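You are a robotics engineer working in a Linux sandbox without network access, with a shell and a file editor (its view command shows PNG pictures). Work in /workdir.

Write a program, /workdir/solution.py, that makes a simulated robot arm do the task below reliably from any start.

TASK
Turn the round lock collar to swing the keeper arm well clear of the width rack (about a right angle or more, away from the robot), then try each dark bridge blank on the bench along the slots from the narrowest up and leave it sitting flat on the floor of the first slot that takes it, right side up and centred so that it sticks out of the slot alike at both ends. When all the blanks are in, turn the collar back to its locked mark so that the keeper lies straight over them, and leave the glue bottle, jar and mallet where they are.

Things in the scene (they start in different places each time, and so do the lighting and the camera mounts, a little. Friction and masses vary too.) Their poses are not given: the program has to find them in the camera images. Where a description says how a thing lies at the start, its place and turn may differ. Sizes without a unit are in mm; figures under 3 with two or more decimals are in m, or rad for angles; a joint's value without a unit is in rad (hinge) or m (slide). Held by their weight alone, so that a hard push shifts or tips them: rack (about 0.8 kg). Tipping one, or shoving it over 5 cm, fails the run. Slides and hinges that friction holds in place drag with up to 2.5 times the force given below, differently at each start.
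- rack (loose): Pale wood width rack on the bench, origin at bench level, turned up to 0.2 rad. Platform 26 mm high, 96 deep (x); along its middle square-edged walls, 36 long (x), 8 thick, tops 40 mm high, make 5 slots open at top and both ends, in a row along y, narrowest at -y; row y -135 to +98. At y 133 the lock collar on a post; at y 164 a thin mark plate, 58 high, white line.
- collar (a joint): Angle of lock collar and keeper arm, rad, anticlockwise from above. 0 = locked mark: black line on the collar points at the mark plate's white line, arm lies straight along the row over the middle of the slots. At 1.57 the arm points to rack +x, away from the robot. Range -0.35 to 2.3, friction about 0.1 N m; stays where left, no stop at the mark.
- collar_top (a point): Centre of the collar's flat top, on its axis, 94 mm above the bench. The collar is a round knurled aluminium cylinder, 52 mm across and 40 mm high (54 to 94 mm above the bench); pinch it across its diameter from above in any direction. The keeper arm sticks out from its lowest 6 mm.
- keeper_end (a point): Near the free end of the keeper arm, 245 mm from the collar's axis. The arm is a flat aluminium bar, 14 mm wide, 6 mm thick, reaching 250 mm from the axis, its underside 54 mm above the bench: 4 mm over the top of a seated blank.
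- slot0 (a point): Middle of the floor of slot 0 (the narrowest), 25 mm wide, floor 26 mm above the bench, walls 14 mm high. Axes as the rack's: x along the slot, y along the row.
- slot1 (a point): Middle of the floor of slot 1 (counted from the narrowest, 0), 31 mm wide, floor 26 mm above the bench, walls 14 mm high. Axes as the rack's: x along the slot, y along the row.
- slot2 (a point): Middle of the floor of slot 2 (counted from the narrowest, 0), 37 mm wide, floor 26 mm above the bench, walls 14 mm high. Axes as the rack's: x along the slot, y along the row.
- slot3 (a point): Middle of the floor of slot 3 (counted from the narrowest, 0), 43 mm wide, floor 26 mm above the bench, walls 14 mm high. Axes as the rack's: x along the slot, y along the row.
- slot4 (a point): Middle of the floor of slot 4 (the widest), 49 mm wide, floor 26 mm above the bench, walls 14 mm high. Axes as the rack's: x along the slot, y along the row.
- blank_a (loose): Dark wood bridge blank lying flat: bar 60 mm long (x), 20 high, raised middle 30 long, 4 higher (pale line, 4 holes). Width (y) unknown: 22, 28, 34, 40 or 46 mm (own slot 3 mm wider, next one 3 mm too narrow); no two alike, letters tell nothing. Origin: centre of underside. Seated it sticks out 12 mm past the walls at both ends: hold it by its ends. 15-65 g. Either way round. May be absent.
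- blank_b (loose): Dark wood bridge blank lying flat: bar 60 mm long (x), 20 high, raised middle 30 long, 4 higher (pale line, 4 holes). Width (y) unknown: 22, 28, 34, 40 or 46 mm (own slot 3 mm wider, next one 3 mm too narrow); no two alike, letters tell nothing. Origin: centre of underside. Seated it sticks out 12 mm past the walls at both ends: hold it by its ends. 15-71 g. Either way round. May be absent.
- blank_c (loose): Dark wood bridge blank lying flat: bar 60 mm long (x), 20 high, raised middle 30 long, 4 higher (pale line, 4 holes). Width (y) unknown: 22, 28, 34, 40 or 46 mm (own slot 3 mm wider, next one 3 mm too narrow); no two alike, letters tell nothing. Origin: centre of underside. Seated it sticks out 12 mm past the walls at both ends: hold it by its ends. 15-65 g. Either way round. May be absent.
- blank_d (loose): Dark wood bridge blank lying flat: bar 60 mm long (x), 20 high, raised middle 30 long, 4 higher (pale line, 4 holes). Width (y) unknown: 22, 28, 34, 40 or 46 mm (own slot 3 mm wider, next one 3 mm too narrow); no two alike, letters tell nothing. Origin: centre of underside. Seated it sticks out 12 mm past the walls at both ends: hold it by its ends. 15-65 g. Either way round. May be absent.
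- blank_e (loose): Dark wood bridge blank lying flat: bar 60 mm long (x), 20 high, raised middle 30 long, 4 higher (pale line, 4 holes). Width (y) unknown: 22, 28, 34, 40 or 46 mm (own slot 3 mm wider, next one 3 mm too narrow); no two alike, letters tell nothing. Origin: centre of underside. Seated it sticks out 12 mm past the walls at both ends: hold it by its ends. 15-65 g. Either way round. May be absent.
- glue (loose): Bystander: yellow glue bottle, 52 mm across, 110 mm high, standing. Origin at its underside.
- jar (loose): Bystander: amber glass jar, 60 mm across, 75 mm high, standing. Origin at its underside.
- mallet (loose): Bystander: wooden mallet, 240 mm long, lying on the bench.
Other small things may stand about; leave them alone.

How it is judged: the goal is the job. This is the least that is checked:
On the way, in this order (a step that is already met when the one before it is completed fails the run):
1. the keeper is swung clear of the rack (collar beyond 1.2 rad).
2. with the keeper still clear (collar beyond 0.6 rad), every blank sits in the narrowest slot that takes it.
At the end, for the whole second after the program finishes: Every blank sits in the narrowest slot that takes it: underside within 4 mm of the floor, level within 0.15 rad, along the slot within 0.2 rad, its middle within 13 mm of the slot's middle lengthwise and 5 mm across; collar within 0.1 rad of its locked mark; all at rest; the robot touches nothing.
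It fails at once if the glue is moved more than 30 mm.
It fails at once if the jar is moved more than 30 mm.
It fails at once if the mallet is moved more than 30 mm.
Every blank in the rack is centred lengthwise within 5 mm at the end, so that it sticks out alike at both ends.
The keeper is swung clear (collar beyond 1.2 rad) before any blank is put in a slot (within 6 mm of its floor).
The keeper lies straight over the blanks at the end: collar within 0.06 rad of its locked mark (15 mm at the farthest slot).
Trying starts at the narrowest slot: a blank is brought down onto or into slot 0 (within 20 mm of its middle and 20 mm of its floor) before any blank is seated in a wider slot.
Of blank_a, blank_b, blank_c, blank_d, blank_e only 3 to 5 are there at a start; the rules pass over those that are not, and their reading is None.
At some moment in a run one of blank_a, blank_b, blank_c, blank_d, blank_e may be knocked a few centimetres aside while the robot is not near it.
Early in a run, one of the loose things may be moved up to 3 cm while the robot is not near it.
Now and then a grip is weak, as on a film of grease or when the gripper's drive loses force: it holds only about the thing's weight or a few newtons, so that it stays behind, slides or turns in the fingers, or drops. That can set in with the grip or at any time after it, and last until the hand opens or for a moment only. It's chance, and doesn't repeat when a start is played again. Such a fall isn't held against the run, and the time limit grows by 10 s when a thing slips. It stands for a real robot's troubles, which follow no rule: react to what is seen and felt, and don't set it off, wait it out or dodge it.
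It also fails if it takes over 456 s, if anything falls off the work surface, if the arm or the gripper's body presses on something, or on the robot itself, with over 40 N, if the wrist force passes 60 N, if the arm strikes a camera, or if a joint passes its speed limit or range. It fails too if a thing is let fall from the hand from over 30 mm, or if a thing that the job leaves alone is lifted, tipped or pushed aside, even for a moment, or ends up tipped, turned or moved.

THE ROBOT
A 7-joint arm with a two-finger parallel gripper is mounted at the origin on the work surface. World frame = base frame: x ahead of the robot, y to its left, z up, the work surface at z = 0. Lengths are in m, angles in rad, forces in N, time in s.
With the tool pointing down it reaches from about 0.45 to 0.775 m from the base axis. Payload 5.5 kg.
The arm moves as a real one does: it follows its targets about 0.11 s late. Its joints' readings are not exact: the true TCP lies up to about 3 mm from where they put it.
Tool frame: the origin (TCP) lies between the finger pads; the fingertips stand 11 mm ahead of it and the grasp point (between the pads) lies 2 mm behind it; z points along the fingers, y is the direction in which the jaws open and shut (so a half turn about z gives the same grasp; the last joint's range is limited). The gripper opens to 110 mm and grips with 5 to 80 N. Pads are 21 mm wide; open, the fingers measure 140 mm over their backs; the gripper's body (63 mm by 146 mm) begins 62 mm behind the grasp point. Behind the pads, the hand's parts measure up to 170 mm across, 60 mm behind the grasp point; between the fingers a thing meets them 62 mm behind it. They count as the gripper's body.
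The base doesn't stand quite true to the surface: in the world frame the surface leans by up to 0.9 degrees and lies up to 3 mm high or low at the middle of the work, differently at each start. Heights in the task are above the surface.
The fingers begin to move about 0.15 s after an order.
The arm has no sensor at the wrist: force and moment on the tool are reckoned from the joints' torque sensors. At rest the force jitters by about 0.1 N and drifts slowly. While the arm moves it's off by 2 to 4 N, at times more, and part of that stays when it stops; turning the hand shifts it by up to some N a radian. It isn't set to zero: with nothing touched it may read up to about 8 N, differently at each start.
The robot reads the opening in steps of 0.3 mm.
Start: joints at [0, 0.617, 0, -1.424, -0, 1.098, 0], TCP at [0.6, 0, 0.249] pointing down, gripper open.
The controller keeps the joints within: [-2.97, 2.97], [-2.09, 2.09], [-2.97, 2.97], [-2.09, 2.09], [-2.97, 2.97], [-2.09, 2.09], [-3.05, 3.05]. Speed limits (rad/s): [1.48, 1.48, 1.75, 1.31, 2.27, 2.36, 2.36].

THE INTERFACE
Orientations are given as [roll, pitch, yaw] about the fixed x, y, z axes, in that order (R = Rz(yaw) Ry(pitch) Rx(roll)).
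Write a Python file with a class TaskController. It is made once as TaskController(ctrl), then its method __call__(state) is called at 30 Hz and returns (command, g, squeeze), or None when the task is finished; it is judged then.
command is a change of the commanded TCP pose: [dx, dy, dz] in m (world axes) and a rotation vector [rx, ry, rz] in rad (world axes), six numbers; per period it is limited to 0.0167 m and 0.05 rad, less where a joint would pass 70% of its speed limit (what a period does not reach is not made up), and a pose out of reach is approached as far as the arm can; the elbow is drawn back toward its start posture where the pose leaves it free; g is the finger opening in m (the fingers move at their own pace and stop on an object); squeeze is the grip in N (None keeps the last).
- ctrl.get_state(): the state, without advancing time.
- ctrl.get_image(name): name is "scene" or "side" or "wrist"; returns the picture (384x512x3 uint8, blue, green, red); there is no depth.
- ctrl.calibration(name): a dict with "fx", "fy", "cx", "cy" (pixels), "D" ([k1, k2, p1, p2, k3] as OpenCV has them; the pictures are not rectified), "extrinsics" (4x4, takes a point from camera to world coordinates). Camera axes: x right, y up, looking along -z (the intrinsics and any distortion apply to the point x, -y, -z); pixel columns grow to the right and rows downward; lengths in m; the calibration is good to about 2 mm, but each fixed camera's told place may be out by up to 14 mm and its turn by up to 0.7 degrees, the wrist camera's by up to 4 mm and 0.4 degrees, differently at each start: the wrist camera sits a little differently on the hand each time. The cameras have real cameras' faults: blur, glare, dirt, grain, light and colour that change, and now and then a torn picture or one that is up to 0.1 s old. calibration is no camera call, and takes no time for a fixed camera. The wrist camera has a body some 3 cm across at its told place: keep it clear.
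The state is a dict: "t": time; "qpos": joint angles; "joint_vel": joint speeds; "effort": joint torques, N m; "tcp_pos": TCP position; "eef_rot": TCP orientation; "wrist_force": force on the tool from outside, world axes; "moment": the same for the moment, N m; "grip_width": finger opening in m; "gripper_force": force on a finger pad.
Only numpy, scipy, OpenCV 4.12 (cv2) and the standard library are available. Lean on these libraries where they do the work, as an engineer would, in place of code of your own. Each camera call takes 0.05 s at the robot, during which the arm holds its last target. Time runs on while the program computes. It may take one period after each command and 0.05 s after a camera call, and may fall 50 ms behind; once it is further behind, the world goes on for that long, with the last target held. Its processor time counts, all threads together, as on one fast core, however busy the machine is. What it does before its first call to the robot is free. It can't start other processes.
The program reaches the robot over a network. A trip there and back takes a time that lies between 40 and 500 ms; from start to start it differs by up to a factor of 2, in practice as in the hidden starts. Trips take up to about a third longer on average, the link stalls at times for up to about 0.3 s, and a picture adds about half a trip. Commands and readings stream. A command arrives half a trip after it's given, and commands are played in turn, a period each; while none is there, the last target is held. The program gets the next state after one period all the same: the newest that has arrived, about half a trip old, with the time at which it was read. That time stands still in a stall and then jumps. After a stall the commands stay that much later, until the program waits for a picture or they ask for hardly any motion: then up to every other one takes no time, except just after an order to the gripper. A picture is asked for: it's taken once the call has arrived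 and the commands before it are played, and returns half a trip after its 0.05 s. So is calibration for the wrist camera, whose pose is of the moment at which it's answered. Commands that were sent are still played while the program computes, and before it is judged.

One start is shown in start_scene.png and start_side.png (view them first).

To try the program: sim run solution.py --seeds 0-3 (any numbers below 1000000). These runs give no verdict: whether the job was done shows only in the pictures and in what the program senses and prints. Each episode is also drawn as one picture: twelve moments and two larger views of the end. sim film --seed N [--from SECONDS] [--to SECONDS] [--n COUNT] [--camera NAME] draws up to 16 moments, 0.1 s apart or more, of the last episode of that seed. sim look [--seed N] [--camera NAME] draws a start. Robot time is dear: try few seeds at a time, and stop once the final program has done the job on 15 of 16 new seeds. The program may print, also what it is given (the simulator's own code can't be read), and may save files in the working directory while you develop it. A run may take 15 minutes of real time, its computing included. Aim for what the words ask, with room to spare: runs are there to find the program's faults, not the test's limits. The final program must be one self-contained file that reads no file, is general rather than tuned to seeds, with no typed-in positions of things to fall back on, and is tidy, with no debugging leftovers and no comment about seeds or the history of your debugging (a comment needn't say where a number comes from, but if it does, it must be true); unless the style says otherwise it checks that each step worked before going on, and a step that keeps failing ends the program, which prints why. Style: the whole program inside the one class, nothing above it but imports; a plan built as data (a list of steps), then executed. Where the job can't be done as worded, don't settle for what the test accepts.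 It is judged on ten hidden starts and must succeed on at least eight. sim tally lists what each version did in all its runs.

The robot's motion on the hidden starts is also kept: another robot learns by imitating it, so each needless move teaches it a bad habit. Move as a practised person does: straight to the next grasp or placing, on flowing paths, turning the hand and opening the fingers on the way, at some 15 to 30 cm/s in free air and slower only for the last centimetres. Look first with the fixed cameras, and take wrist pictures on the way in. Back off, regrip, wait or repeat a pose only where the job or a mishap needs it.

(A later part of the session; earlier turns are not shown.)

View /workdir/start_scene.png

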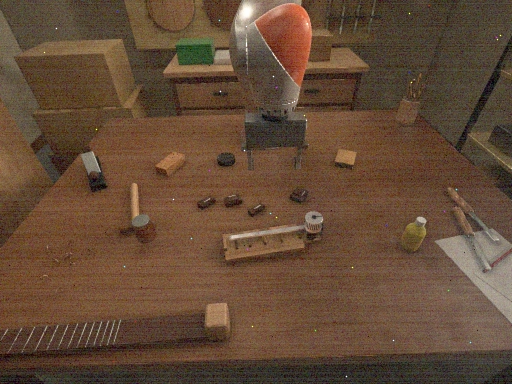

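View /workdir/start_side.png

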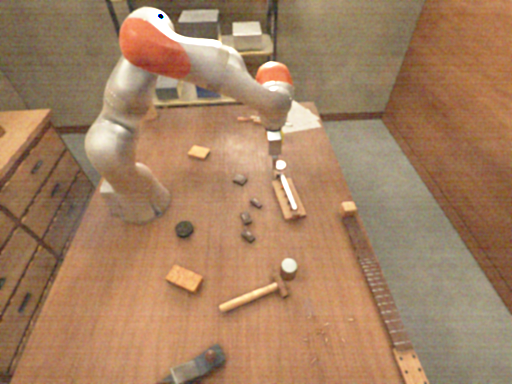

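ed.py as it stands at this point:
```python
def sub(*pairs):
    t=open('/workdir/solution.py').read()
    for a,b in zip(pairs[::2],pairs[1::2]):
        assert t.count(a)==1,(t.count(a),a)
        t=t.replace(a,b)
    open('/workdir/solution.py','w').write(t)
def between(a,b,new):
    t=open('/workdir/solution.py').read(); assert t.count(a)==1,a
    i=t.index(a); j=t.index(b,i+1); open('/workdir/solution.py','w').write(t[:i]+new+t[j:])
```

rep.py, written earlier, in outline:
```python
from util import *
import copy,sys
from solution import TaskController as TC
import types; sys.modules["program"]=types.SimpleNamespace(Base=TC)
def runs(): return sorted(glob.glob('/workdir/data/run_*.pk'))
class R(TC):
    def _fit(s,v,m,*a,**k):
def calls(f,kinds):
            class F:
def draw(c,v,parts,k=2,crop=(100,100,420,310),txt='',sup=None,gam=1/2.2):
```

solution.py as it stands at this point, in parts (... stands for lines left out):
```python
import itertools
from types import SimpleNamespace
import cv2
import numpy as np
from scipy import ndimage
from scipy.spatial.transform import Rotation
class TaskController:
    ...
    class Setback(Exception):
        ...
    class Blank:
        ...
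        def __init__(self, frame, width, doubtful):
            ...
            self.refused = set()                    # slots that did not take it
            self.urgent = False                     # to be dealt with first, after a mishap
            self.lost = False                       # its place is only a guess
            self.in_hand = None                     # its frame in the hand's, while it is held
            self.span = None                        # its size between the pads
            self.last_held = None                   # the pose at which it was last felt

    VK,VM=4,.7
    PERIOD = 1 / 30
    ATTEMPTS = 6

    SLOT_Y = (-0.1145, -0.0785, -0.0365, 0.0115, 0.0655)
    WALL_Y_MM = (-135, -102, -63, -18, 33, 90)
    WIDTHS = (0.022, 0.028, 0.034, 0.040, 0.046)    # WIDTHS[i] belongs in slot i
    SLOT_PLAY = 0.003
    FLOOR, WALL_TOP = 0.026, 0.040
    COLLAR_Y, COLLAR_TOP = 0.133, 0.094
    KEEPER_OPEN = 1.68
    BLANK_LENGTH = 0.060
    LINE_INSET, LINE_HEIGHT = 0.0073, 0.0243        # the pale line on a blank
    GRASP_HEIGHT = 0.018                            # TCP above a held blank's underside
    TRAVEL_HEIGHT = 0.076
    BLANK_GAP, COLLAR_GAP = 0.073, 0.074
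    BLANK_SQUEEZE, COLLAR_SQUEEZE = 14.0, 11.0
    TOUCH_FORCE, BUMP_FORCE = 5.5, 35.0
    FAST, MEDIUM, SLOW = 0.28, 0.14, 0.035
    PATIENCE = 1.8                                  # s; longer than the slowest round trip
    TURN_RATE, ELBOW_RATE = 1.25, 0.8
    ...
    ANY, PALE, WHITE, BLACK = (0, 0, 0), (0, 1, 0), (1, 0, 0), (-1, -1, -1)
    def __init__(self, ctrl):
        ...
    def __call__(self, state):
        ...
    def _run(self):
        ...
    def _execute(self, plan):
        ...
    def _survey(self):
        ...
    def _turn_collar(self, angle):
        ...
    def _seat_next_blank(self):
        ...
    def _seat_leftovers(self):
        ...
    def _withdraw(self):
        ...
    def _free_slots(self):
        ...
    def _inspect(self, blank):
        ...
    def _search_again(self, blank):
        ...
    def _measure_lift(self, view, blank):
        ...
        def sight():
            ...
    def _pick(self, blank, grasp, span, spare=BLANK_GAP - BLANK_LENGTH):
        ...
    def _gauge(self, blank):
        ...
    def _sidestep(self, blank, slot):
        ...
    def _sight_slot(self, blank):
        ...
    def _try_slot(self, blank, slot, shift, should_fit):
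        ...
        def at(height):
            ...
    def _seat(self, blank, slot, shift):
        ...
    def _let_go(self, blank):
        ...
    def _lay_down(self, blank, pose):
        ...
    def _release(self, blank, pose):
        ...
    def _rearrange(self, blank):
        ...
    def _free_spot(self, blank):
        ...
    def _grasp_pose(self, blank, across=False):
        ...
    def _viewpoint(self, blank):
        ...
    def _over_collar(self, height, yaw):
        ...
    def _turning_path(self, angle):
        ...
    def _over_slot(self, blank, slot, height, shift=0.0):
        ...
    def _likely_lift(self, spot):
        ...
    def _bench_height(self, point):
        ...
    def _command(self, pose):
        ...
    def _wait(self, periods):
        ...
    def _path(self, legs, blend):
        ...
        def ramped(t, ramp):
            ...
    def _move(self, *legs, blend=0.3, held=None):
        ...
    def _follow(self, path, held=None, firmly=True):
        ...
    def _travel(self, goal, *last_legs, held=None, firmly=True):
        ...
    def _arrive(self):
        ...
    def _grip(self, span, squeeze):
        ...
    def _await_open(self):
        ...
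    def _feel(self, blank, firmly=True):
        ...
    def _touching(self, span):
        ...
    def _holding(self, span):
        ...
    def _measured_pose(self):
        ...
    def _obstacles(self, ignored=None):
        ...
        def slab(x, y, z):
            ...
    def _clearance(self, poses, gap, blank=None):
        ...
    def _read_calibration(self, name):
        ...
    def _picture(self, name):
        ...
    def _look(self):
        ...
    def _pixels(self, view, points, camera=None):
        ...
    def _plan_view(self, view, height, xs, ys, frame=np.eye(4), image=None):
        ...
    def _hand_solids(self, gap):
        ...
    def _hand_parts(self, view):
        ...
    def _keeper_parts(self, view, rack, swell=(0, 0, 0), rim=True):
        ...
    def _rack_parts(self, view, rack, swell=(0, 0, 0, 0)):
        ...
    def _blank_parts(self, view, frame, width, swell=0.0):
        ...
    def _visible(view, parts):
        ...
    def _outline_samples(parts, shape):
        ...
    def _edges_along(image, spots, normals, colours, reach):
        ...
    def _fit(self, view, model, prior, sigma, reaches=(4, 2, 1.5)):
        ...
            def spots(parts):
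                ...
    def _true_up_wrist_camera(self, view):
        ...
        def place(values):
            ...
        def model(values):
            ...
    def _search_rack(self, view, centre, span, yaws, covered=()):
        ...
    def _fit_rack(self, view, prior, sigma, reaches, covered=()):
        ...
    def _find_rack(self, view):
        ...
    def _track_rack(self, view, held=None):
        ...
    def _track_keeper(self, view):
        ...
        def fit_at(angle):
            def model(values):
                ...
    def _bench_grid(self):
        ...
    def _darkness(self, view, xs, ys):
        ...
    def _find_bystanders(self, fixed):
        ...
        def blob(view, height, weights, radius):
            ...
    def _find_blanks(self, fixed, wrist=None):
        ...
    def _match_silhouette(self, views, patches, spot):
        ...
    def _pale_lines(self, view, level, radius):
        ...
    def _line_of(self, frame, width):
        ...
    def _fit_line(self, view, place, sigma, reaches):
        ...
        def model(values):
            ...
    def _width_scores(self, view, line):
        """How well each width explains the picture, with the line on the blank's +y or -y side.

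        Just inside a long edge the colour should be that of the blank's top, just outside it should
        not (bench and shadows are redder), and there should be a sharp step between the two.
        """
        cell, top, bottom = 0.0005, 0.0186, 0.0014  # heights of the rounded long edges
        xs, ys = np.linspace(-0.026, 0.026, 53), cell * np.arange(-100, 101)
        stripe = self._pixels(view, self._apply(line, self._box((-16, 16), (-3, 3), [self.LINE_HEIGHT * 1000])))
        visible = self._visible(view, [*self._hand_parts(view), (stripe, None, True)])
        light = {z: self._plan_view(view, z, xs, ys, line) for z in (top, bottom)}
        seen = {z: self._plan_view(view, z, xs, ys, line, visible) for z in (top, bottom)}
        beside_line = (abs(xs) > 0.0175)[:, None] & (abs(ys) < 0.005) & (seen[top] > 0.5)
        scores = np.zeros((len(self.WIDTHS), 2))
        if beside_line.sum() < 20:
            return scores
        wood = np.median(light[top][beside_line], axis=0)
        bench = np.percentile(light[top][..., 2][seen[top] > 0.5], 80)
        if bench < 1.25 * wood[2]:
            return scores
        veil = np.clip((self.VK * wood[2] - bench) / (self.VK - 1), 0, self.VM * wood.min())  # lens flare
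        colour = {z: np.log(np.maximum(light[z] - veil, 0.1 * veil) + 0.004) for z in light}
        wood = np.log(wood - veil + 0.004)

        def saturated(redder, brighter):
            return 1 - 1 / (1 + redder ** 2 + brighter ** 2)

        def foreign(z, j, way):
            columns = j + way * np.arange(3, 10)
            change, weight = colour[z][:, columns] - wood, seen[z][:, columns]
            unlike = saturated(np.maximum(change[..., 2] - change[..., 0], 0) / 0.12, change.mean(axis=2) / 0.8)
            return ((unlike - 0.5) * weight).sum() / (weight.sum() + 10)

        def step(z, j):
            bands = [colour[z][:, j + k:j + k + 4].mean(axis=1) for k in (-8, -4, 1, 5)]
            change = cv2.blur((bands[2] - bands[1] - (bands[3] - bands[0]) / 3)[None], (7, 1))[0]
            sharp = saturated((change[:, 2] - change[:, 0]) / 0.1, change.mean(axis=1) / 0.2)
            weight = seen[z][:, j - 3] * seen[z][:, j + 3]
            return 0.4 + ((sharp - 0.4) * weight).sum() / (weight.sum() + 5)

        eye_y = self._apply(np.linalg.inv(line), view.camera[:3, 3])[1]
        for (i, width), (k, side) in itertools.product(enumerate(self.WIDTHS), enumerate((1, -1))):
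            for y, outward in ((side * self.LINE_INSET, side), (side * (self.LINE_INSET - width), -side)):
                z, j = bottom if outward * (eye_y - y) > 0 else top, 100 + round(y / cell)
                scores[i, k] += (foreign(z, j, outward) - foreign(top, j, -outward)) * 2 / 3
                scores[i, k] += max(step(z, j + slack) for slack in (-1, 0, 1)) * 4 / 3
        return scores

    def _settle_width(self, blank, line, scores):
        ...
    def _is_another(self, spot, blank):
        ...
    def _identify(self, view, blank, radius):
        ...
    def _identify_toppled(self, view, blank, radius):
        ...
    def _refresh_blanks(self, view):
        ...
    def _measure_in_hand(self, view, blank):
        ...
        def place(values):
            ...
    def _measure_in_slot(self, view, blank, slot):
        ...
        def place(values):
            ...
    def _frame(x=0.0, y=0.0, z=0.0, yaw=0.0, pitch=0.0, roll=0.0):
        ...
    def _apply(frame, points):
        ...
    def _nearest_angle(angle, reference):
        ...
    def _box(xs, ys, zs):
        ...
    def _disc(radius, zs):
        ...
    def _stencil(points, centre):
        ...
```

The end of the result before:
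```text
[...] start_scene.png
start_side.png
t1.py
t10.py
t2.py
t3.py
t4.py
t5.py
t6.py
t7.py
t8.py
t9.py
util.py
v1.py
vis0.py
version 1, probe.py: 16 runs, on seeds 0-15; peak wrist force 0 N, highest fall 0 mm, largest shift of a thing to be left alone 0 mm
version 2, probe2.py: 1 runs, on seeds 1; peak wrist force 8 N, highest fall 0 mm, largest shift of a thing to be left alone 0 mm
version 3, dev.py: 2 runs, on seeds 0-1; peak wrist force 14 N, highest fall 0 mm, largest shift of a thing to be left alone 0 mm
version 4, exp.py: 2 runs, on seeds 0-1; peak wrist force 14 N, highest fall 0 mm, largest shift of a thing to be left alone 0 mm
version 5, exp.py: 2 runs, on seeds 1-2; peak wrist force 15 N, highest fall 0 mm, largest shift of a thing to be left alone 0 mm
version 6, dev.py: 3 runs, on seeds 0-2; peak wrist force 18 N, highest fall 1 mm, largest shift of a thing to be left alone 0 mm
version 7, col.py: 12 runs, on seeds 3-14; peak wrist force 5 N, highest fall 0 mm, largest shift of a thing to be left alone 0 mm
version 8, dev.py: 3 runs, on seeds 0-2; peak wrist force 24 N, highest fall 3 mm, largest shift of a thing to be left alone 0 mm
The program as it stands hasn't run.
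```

```bash
cd /workdir && cat > e.py <<'E'
from ed import *
sub("    VK,VM=4,.7\n","")
between("        wood = np.median(light[top][beside_line], axis=0)\n","\n        def saturated","        wood = np.median(colour[top][beside_line], axis=0)\n")
sub("light = {z: self._plan_view(view, z, xs, ys, line) for z in (top, bottom)}","colour = {z: np.log(self._plan_view(view, z, xs, ys, line) + 0.004) for z in (top, bottom)}")
E
python3 e.py; cat > t11.py <<'E'
from rep import *
D=pickle.load(open('ds.pk','rb')); D2=pickle.load(open('ds2.pk','rb')); D2[7]['W']=46; c=TC.__new__(TC); fa=[D2.pop(29)]
D3=pickle.load(open('ds3.pk','rb'))
hv=D2+[d for d in D3 if d['W'] and not d['hand']]+[d for d in D if not d['hand']]; fa+=[d for d in D3 if not d['W']]
def feat(d):
    v,l=d['view'],d['line']; s=c._width_scores(v,l); t=np.sort(s.ravel())
    xs=np.linspace(-.026,.026,53); ys=.0005*np.arange(-100,101)
    im=c._plan_view(v,.0186,xs,ys,l); 
    wood=np.median(im[(abs(xs)>.0175)[:,None]&(abs(ys)<.005)],axis=0); line=np.median(im[(abs(xs)<.01)[:,None]&(abs(ys)<.001)],axis=0)
    return np.r_[t[-1],t[-1]-t[-2],t[-1]-np.median(t),np.log(wood[2]/wood[0]),np.log(np.median(im[...,2])/wood[2])]
H=np.array([feat(d) for d in hv]); print(H[np.argsort(H[:,0])][:14]); print(np.percentile(H,[0,5,50,100],axis=0)); print(np.array([feat(d) for d in fa]))
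E
python3 t11.py
```

```text
[[ 0.53  0.05  0.23  0.86 -0.  ]
 [ 0.75  0.31  0.39  0.05  0.27]
 [ 0.77  0.03  0.06  0.79  0.31]
 [ 0.77  0.04  0.23  0.76 -0.44]
 [ 0.77  0.34  0.42  0.05  0.27]
 [ 0.97  0.52  0.6   0.12  0.28]
 [ 0.98  0.54  0.62  0.12  0.28]
 [ 1.1   0.05  0.6   0.52  0.52]
 [ 1.27  0.4   0.64  0.62  0.48]
 [ 1.27  0.1   0.57  0.41  0.2 ]
 [ 1.29  0.49  0.79  0.05  0.58]
 [ 1.29  0.01  0.5   0.26  0.71]
 [ 1.29  0.14  0.89  0.51  0.26]
 [ 1.31  0.14  0.34  0.67  0.04]]
[[ 0.53  0.01  0.06  0.04 -0.44]
 [ 0.97  0.05  0.43  0.12  0.08]
 [ 1.95  0.61  1.18  0.62  0.56]
 [ 3.01  1.23  1.89  1.07  1.05]]
[[ 0.32  0.01  0.02  0.71  0.24]
 [ 0.96  0.    0.49  0.2   0.  ]
 [ 0.82  0.03  0.29  1.11  0.03]
 [ 0.77  0.14  0.35  0.59 -0.01]
 [ 0.74  0.14  0.28  0.7  -0.01]
 [ 1.37  0.27  0.44  0.86  0.14]
 [ 0.84  0.15  0.17  0.43 -0.07]
 [ 0.75  0.1   0.18  0.69  0.42]]
```

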